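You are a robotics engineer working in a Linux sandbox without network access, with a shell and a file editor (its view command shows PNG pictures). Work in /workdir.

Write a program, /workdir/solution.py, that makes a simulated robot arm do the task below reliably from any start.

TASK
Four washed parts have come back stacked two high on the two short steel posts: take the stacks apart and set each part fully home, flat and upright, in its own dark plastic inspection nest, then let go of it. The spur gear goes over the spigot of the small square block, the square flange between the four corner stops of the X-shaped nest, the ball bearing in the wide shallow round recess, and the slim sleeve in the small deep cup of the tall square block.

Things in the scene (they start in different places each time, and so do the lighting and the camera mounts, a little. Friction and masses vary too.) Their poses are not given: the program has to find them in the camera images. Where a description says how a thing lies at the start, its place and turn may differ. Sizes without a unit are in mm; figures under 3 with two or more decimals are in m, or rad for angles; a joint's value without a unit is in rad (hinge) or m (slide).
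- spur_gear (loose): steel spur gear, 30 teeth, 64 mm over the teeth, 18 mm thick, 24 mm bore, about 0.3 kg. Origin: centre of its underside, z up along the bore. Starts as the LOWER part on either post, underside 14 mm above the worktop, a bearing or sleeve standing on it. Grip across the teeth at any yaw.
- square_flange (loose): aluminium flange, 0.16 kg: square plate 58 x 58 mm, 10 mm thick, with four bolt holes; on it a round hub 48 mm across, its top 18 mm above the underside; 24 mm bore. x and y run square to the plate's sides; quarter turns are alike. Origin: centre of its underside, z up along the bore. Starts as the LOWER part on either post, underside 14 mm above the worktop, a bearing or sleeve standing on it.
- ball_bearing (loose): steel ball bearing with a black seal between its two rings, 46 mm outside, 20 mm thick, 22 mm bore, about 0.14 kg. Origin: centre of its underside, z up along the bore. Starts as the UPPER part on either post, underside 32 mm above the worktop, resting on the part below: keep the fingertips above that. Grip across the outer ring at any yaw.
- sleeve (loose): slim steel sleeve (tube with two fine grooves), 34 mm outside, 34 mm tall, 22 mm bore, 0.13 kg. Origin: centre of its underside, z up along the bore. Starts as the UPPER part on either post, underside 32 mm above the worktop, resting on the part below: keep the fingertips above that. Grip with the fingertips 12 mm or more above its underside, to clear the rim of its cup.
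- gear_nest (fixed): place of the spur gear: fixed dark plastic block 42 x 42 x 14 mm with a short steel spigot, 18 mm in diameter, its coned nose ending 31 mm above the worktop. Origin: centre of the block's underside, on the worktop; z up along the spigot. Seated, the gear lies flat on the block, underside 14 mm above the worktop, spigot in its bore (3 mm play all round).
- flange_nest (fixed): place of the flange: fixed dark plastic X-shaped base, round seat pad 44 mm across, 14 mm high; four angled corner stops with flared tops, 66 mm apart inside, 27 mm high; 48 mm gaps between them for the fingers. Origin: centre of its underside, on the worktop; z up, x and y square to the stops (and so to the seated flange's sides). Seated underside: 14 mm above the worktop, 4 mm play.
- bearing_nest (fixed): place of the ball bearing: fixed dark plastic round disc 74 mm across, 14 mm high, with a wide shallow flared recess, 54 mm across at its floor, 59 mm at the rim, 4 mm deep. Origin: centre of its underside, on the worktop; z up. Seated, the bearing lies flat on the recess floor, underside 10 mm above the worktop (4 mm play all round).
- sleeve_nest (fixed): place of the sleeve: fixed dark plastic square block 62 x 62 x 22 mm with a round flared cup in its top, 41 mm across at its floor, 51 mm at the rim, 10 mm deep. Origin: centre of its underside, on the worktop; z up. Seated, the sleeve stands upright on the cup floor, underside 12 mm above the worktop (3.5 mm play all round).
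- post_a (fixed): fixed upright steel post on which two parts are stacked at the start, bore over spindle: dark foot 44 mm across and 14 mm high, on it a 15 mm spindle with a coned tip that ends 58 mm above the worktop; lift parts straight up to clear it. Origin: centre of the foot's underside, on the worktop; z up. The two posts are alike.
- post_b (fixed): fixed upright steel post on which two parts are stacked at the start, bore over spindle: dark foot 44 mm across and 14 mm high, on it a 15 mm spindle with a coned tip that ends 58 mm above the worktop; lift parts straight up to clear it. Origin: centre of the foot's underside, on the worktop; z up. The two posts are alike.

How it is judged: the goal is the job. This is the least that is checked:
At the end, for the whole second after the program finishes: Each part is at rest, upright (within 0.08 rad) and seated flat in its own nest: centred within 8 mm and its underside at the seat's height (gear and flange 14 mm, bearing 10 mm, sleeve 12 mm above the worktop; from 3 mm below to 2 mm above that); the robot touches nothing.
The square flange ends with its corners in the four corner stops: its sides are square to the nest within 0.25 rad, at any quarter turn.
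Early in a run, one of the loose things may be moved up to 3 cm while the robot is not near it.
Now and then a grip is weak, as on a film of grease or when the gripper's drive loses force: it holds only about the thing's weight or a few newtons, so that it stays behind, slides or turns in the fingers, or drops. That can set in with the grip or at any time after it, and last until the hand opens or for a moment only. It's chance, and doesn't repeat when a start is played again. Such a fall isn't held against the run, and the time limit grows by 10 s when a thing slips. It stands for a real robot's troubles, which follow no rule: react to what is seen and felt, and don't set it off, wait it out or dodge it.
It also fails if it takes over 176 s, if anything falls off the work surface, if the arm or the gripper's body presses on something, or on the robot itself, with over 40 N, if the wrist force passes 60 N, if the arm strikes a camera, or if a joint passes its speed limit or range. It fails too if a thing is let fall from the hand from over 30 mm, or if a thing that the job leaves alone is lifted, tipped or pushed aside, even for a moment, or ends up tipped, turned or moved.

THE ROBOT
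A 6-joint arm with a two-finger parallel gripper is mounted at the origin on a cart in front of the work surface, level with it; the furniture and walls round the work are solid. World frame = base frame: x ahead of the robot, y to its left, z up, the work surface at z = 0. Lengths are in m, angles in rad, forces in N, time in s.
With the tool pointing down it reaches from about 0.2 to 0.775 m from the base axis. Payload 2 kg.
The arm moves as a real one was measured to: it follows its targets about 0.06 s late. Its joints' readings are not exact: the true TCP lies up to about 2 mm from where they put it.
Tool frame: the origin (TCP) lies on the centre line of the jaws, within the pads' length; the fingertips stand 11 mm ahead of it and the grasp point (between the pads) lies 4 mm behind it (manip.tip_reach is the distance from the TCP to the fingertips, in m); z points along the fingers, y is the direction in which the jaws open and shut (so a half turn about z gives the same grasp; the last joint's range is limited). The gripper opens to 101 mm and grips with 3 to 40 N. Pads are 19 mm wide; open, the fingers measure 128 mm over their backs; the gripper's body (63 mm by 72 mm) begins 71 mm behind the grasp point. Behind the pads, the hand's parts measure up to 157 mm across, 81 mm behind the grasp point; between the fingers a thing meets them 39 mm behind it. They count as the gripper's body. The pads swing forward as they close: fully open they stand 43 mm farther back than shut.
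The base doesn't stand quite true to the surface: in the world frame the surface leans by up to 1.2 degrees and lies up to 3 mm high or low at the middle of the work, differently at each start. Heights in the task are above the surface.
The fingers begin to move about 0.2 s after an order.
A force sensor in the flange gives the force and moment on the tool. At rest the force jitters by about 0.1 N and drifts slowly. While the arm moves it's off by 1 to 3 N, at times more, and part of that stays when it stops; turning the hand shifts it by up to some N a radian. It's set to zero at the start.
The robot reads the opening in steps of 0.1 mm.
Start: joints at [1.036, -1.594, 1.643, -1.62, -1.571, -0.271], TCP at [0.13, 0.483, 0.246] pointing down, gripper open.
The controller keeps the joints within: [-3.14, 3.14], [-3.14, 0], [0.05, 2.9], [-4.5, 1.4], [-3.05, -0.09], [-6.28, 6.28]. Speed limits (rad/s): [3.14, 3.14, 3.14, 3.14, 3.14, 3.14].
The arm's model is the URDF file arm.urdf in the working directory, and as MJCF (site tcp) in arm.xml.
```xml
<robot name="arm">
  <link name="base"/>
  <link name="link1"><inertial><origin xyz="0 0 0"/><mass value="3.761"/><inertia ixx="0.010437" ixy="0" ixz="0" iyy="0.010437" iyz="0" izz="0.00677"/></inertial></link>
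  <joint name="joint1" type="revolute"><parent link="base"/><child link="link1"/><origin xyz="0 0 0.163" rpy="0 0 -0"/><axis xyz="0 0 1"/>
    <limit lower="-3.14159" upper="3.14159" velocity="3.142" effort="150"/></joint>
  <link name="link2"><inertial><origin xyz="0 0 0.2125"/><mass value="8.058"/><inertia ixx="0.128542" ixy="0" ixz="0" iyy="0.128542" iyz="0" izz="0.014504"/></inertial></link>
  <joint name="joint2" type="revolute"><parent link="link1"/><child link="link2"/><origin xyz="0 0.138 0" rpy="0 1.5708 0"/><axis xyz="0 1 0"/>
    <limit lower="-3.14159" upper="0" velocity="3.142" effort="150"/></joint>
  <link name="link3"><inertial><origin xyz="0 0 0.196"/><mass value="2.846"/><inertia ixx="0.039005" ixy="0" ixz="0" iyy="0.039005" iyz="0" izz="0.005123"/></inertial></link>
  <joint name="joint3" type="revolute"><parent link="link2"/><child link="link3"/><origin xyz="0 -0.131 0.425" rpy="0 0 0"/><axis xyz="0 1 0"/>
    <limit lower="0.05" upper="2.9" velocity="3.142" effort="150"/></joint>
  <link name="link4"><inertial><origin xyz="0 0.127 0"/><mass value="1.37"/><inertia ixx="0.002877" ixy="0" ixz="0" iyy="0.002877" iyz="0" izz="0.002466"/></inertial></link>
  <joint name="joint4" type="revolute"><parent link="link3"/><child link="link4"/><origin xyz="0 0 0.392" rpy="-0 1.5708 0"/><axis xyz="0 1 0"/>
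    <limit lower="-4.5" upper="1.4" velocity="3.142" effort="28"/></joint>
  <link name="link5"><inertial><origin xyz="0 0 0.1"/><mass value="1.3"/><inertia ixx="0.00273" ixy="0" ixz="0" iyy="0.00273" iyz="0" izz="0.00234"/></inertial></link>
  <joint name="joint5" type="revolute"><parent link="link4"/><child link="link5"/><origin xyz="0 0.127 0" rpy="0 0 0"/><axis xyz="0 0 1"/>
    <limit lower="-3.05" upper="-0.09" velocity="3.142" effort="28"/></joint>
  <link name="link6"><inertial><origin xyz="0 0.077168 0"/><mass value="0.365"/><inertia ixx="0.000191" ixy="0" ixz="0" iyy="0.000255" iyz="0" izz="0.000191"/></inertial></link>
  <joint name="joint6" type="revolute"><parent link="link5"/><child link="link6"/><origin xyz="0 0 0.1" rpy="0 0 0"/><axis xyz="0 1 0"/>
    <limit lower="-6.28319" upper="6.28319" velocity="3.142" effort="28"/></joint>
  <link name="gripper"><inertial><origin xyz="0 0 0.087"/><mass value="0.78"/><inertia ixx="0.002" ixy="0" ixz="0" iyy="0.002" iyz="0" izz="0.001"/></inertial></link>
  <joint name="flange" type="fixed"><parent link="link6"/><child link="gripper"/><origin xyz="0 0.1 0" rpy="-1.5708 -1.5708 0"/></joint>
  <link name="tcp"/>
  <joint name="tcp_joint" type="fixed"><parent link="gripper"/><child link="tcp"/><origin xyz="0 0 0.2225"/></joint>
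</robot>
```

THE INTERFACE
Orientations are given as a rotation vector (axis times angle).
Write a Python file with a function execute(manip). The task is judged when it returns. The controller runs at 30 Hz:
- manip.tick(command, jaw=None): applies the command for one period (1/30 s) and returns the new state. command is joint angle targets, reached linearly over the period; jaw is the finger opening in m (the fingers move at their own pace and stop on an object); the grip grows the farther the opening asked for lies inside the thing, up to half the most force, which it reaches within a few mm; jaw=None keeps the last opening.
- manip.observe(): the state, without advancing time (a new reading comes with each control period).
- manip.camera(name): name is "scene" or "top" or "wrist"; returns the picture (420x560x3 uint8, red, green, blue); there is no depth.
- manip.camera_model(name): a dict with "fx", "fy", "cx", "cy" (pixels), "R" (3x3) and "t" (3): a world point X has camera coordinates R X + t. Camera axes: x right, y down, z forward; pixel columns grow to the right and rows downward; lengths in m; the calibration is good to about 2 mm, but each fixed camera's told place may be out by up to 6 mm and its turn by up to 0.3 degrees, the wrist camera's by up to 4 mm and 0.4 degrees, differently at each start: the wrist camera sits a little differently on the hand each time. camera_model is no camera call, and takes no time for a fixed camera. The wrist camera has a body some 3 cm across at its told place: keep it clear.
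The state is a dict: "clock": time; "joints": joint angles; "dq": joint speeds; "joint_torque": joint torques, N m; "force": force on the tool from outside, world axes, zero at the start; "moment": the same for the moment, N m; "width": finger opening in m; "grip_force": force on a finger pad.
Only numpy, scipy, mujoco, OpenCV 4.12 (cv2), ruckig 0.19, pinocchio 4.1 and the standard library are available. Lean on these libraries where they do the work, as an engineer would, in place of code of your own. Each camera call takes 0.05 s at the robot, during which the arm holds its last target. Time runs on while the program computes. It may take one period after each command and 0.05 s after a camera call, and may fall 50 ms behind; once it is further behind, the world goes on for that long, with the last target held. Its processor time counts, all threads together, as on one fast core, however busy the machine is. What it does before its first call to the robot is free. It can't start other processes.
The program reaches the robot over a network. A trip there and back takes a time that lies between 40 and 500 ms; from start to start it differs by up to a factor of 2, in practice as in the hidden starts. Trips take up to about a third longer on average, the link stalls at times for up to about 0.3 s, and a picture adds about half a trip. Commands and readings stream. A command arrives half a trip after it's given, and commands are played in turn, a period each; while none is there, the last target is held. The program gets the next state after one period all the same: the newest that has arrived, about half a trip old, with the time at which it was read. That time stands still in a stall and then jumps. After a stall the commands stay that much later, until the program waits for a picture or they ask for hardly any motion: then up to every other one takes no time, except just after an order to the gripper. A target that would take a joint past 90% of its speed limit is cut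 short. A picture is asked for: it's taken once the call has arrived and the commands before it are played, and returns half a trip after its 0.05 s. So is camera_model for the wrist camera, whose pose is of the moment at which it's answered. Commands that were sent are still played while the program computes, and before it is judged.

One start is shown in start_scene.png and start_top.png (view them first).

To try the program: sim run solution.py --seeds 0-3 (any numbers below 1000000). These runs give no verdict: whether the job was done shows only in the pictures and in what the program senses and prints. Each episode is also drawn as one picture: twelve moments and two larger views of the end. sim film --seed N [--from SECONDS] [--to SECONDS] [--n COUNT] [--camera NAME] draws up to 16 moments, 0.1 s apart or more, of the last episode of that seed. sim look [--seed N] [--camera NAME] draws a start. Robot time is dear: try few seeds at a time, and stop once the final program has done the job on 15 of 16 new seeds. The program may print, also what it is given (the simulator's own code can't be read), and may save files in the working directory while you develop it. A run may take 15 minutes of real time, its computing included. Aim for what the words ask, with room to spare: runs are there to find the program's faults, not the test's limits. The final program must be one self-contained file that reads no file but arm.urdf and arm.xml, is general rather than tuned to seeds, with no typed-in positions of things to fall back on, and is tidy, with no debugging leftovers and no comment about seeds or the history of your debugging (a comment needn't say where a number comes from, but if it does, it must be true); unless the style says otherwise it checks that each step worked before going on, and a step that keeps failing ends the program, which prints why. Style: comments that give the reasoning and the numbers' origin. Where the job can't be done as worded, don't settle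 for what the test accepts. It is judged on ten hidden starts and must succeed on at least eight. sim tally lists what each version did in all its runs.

```bash
cd /workdir; ls -la; cat arm.xml; sim --help; nproc
```

View /workdir/start_scene.png

View /workdir/start_top.png

```text
total 624
drwxr-xr-x  3 agent agent   4096 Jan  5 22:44 .
drwxr-xr-x 23 root  root    4096 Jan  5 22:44 ..
-rw-r--r--  1 agent agent   2854 Jan  1  1970 arm.urdf
-rw-r--r--  1 agent agent   1909 Jan  1  1970 arm.xml
drwxr-xr-x  2 agent agent   4096 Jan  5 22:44 pics
-rw-r--r--  1 agent agent 339599 Jan  1  1970 start_scene.png
-rw-r--r--  1 agent agent 277903 Jan  1  1970 start_top.png
<mujoco model="arm">
  <compiler angle="radian" eulerseq="XYZ"/>
  <worldbody>
    <body name="link1" pos="0 0 0.163" euler="0 0 -0">
      <joint name="joint1" axis="0 0 1" range="-3.14159 3.14159" armature="2.91"/>
      <inertial pos="0 0 0" mass="3.761" fullinertia="0.010437 0.010437 0.00677 0 0 0"/>
      <body name="link2" pos="0 0.138 0" euler="0 1.5708 0">
        <joint name="joint2" axis="0 1 0" range="-3.14159 0" armature="2.91"/>
        <inertial pos="0 0 0.2125" mass="8.058" fullinertia="0.128542 0.128542 0.014504 0 0 0"/>
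        <body name="link3" pos="0 -0.131 0.425" euler="0 0 0">
          <joint name="joint3" axis="0 1 0" range="0.05 2.9" armature="2.58"/>
          <inertial pos="0 0 0.196" mass="2.846" fullinertia="0.039005 0.039005 0.005123 0 0 0"/>
          <body name="link4" pos="0 0 0.392" euler="-0 1.5708 0">
            <joint name="joint4" axis="0 1 0" range="-4.5 1.4" armature="0.302"/>
            <inertial pos="0 0.127 0" mass="1.37" fullinertia="0.002877 0.002877 0.002466 0 0 0"/>
            <body name="link5" pos="0 0.127 0" euler="0 0 0">
              <joint name="joint5" axis="0 0 1" range="-3.05 -0.09" armature="0.297"/>
              <inertial pos="0 0 0.1" mass="1.3" fullinertia="0.00273 0.00273 0.00234 0 0 0"/>
              <body name="link6" pos="0 0 0.1" euler="0 0 0">
                <joint name="joint6" axis="0 1 0" range="-6.28319 6.28319" armature="0.292"/>
                <inertial pos="0 0.077168 0" mass="0.365" fullinertia="0.000191 0.000255 0.000191 0 0 0"/>
                <body name="gripper" pos="0 0.1 0" euler="-1.5708 -1.5708 0">
                  <inertial pos="0 0 0.087" mass="0.78" diaginertia="0.002 0.002 0.001"/>
                  <site name="tcp" pos="0 0 0.2225"/>
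                </body>
              </body>
            </body>
          </body>
        </body>
      </body>
    </body>
  </worldbody>
</mujoco>usage: sim [-h] {run,look,film,tally} ...

positional arguments:
  {run,look,film,tally}

options:
  -h, --help            show this help message and exit
4
```

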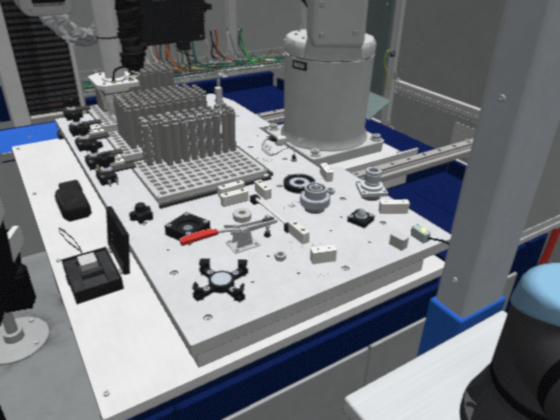

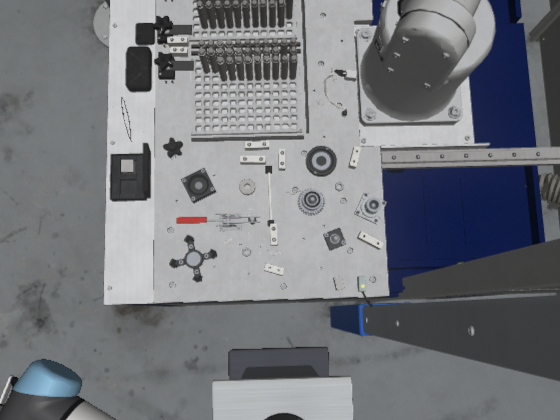

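```bash
cd /workdir; for c in run look film tally; do sim $c --help; done; for s in 1 2 3 4; do sim look --seed $s --camera top; done; sim look --seed 1 --camera wrist; sim look --seed 1; ls pics; python3 -c "import cv2,scipy,mujoco,ruckig,pinocchio;print(scipy.__version__,mujoco.__version__)"; python3 -c "import matplotlib"
```

```text
usage: sim run [-h] [--seeds SEEDS] [--film] program

positional arguments:
  program

options:
  -h, --help     show this help message and exit
  --seeds SEEDS
  --film
usage: sim look [-h] [--seed SEED] [--camera CAMERA]

options:
  -h, --help       show this help message and exit
  --seed SEED
  --camera CAMERA
usage: sim film [-h] [--seed SEED] [--from START] [--to STOP] [--n N]
                [--camera CAMERA]

options:
  -h, --help       show this help message and exit
  --seed SEED
  --from START
  --to STOP
  --n N
  --camera CAMERA
usage: sim tally [-h] [program]

positional arguments:
  program

options:
  -h, --help  show this help message and exit
picture: /workdir/pics/look_1.png
picture: /workdir/pics/look_2.png
picture: /workdir/pics/look_3.png
picture: /workdir/pics/look_4.png
picture: /workdir/pics/look_5.png
picture: /workdir/pics/look_6.png
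look_1.png
look_2.png
look_3.png
look_4.png
look_5.png
look_6.png
1.16.1 3.10.0
Traceback (most recent call last):
  File "<string>", line 1, in <module>
    import matplotlib
ModuleNotFoundError: No module named 'matplotlib'
```

```bash
cd /workdir; python3 -c "
import cv2,numpy as np
I=[cv2.imread(f'pics/look_{i}.png') for i in range(1,7)]
print([i.shape for i in I])
cv2.imwrite('m.png',np.vstack([np.hstack(I[0:2]),np.hstack(I[2:4]),np.hstack([I[4],cv2.resize(I[5],(560,420))])]))"
```

View /workdir/m.png

```text
[(420, 560, 3), (420, 560, 3), (420, 560, 3), (420, 560, 3), (420, 560, 3), (420, 560, 3)]
```

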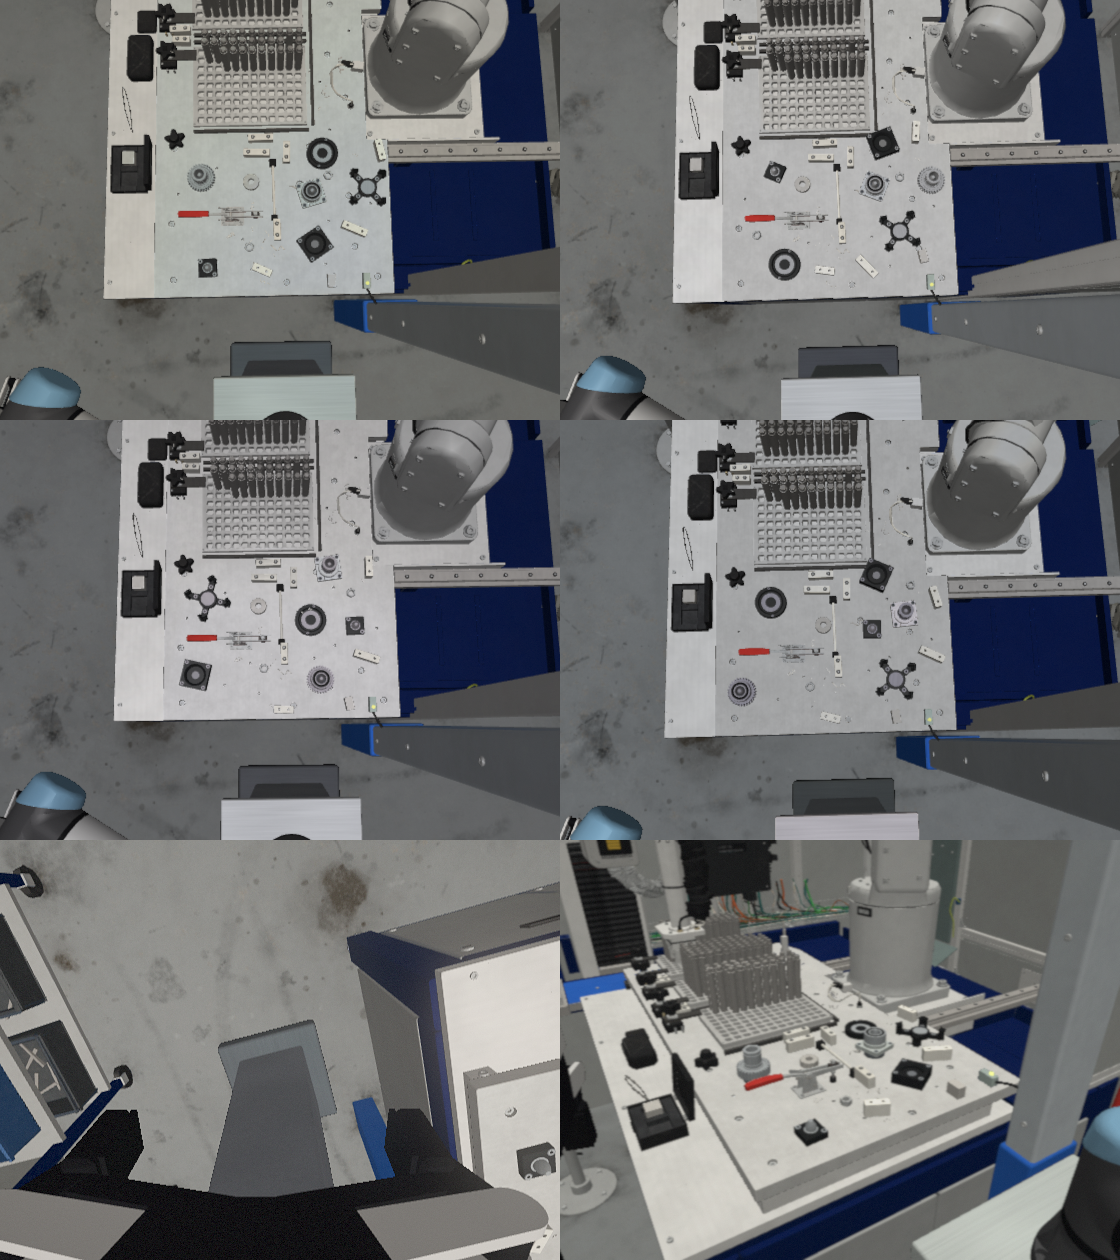

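```bash
cd /workdir; mkdir -p d; cat > p0.py <<'E'
import numpy as np, cv2, pickle, time
def execute(m):
    np.set_printoptions(precision=4,suppress=True)
    print([a for a in dir(m) if not a.startswith('_')], m.tip_reach)
    s=m.observe(); print(s)
    o={}
    for c in ['top','scene','wrist']:
        im=m.camera(c); k=m.camera_model(c); o[c]=(im,k)
        print(c,k,-np.array(k['R']).T@k['t'], m.observe()['clock'])
    q=np.array(s['joints'])
    for i in range(60):
        s=m.tick(q,0.0 if i>5 else None)
        if i%3==0: print(i,round(s['clock'],3),s['width'],s['grip_force'],s['force'])
    o['shut']=(m.camera('wrist'),m.camera_model('wrist'))
    o['q']=q
    pickle.dump(o,open('d/p0.pk','wb'))
E
sim run p0.py --seeds 1
```

```text
seed 1: ran (4.45 s)
  peaks (forces smoothed over 0.04 s; joint_speed as a share of its limit): {'wrist_N': 0.15, 'joint_speed': 0.0}
  printed:
    ['Unreachable', 'camera', 'camera_model', 'observe', 'tick', 'tip_reach'] 0.011
    {'clock': 0.0, 'joints': array([ 1.0357, -1.5939,  1.6434, -1.6203, -1.5708, -0.2713]), 'dq': array([-0.    ,  0.0003, -0.0006, -0.0004,  0.001 ,  0.0008]), 'joint_torque': array([ -0.4193, -20.9752, -22.5134,  -2.45  ,   0.0113,   0.0331]), 'force': array([0., 0., 0.]), 'moment': array([0.0101, 0.0067, 0.0038]), 'grip_force': 0.0, 'width': 0.10074}
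    top {'fx': 582.2865965642505, 'fy': 582.2865965642505, 'cx': 279.7039384090728, 'cy': 212.23466568693698, 'R': array([[-0.019 , -0.9998,  0.0054],
           [-0.9916,  0.0182, -0.1281],
           [ 0.128 , -0.0078, -0.9917]]), 't': array([0.0193, 0.5128, 1.2923])} [0.3434 0.0201 1.3473] 0.1667
    scene {'fx': 479.81568316009185, 'fy': 479.81568316009185, 'cx': 278.04639762128824, 'cy': 207.58615545042522, 'R': array([[-0.5124, -0.8587,  0.0044],
           [-0.4328,  0.2539, -0.865 ],
           [ 0.7417, -0.4451, -0.5018]]), 't': array([0.3058, 0.2706, 0.5614])} [-0.1425  0.4439  0.5145] 0.375
    wrist {'fx': 372.40635788288677, 'fy': 372.40635788288677, 'cx': 284.4762117401706, 'cy': 210.9989686452618, 'R': array([[ 0.9652, -0.2614, -0.0008],
           [-0.2413, -0.892 ,  0.3823],
           [-0.1006, -0.3688, -0.924 ]]), 't': array([-0.0046,  0.3849,  0.6014])} [0.1578 0.5639 0.4085] 0.7333
    0 0.767 0.10074 0.0 [0.1194 0.1909 0.1692]
    3 0.858 0.10074 0.0 [-0.213   0.0151  0.0371]
    6 0.967 0.10074 0.0 [-0.1744  0.3058  0.0885]
    9 1.067 0.10074 0.0 [0.0417 0.1193 0.0248]
    12 1.167 0.10074 0.0 [-0.341  0.471  0.153]
    15 1.258 0.100448 0.0 [0.045  0.78   0.3809]
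    18 1.358 0.093878 0.0 [-0.1735  0.0916 -0.089 ]
    21 1.458 0.083804 0.0 [0.035  0.3015 0.2987]
    24 1.558 0.070518 0.0 [-0.4966 -0.0871  0.3336]
    27 1.667 0.053144 0.0 [0.0729 0.0441 0.3043]
    30 1.758 0.037668 0.0 [-0.3326 -0.0005  0.0677]
    33 1.867 0.023798 0.0 [-0.4737  0.4193  0.2196]
    36 1.958 0.012118 0.0 [-0.0975 -0.3872  0.2505]
    39 2.067 0.000292 0.0 [-0.5535  0.2114  0.2619]
    42 2.158 -0.0 0.0 [-0.2508 -0.2432  0.143 ]
    45 2.267 -0.0 0.0 [-0.1272 -0.1046  0.4128]
    48 2.358 -0.0 0.0 [-0.1212 -0.1223  0.5158]
    51 2.458 -0.0 0.0 [-0.3845  0.1526  0.2114]
    54 2.558 -0.0 0.0 [-0.2704  0.2947  0.2188]
    57 2.667 -0.0 0.0 [-0.1851  0.06    0.086 ]
seed 1 drawn, picture: /workdir/pics/film_1_1.png
1 run
```

```bash
cd /workdir; cat > v.py <<'E'
import numpy as np,cv2,pickle
def proj(k,X):
    c=X@np.array(k['R']).T+k['t']
    return np.stack([k['fx']*c[...,0]/c[...,2]+k['cx'],k['fy']*c[...,1]/c[...,2]+k['cy']],-1)
if __name__=='__main__':
    o=pickle.load(open('d/p0.pk','rb'))
    im,k=o['top']
    xs=np.arange(0.9,-0.1,-0.001);ys=np.arange(0.6,-0.6,-0.001)
    X=np.stack(np.broadcast_arrays(xs[:,None],ys[None],0.0),-1)
    uv=proj(k,X).astype(np.float32)
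    r=cv2.remap(im,uv[...,0],uv[...,1],cv2.INTER_CUBIC)[...,::-1].copy()
    for i in range(0,1000,100): cv2.line(r,(0,i),(1200,i),(0,255,0),1);cv2.putText(r,'%.1f'%xs[i],(0,i+12),0,.5,(0,0,255))
    for i in range(0,1200,100): cv2.line(r,(i,0),(i,1200),(0,255,0),1);cv2.putText(r,'%.1f'%ys[i],(i,30),0,.5,(0,0,255))
    cv2.imwrite('m.png',r)
    import mujoco
    M=mujoco.MjModel.from_xml_path('arm.xml');D=mujoco.MjData(M);D.qpos[:]=o['q'];mujoco.mj_forward(M,D)
    R=D.site_xmat[0].reshape(3,3);p=D.site_xpos[0];print(R,p)
    k=o['wrist'][1];print(R.T@k['R'].T,R.T@(-k['R'].T@k['t']-p))
E
python3 v.py
```

View /workdir/m.png

View /workdir/pics/film_1_1.png

```text
[[ 2.60751600e-01  9.65405927e-01 -5.48980126e-06]
 [ 9.65405927e-01 -2.60751600e-01  1.28402658e-07]
 [-1.30751377e-06 -5.33336787e-06 -1.00000000e+00]] [0.13035903 0.48270562 0.24598415]
[[-6.84398874e-04 -9.24049773e-01 -3.82271565e-01]
 [ 9.99999478e-01 -3.42581028e-04 -9.62238968e-04]
 [ 7.58197714e-04 -3.82272024e-01  9.24049525e-01]] [ 0.08553615  0.00531495 -0.1625571 ]
```

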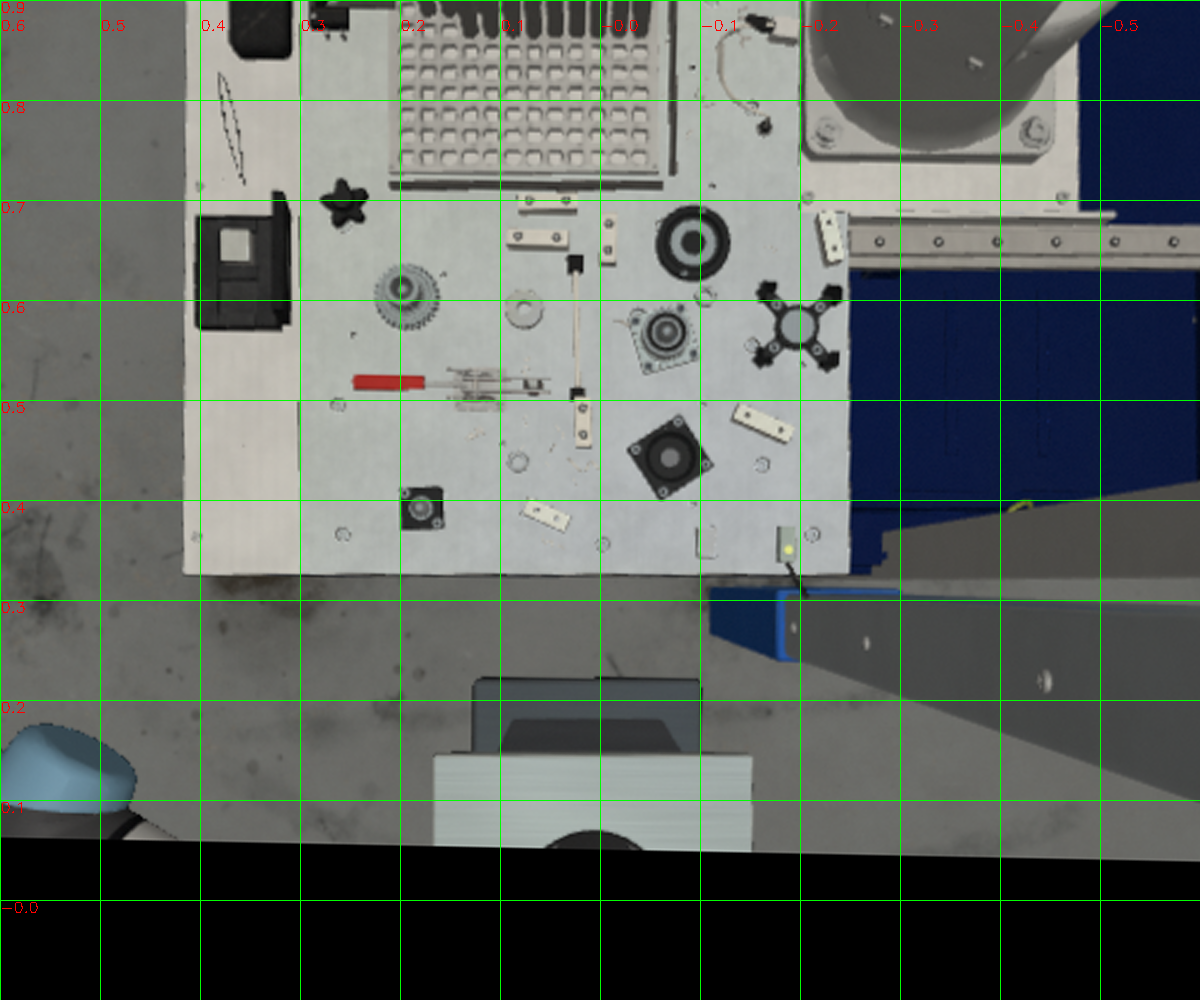

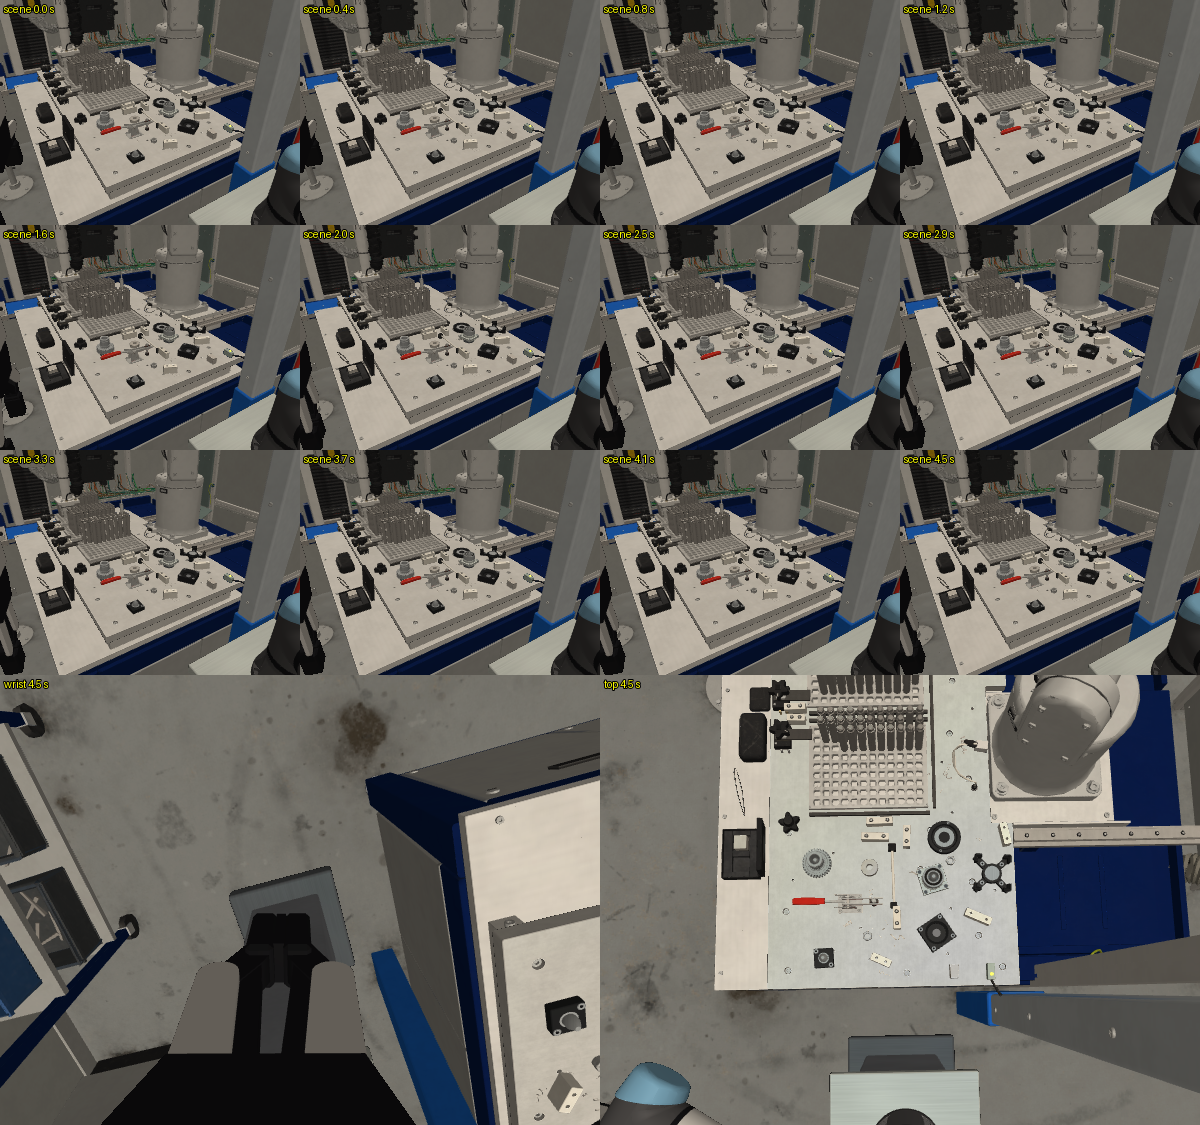

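```bash
cd /workdir; python3 -c "
import pickle,cv2,numpy as np
o=pickle.load(open('d/p0.pk','rb'))
a=o['top'][0][210:420,300:560,::-1];b=o['scene'][0][0:420,380:560,::-1]
a=cv2.resize(a,None,fx=4,fy=4,interpolation=cv2.INTER_CUBIC);b=cv2.resize(b,None,fx=2,fy=2,interpolation=cv2.INTER_CUBIC)
cv2.imwrite('m.png',cv2.convertScaleAbs(np.hstack([a,b]),alpha=1.5))"
```

View /workdir/m.png

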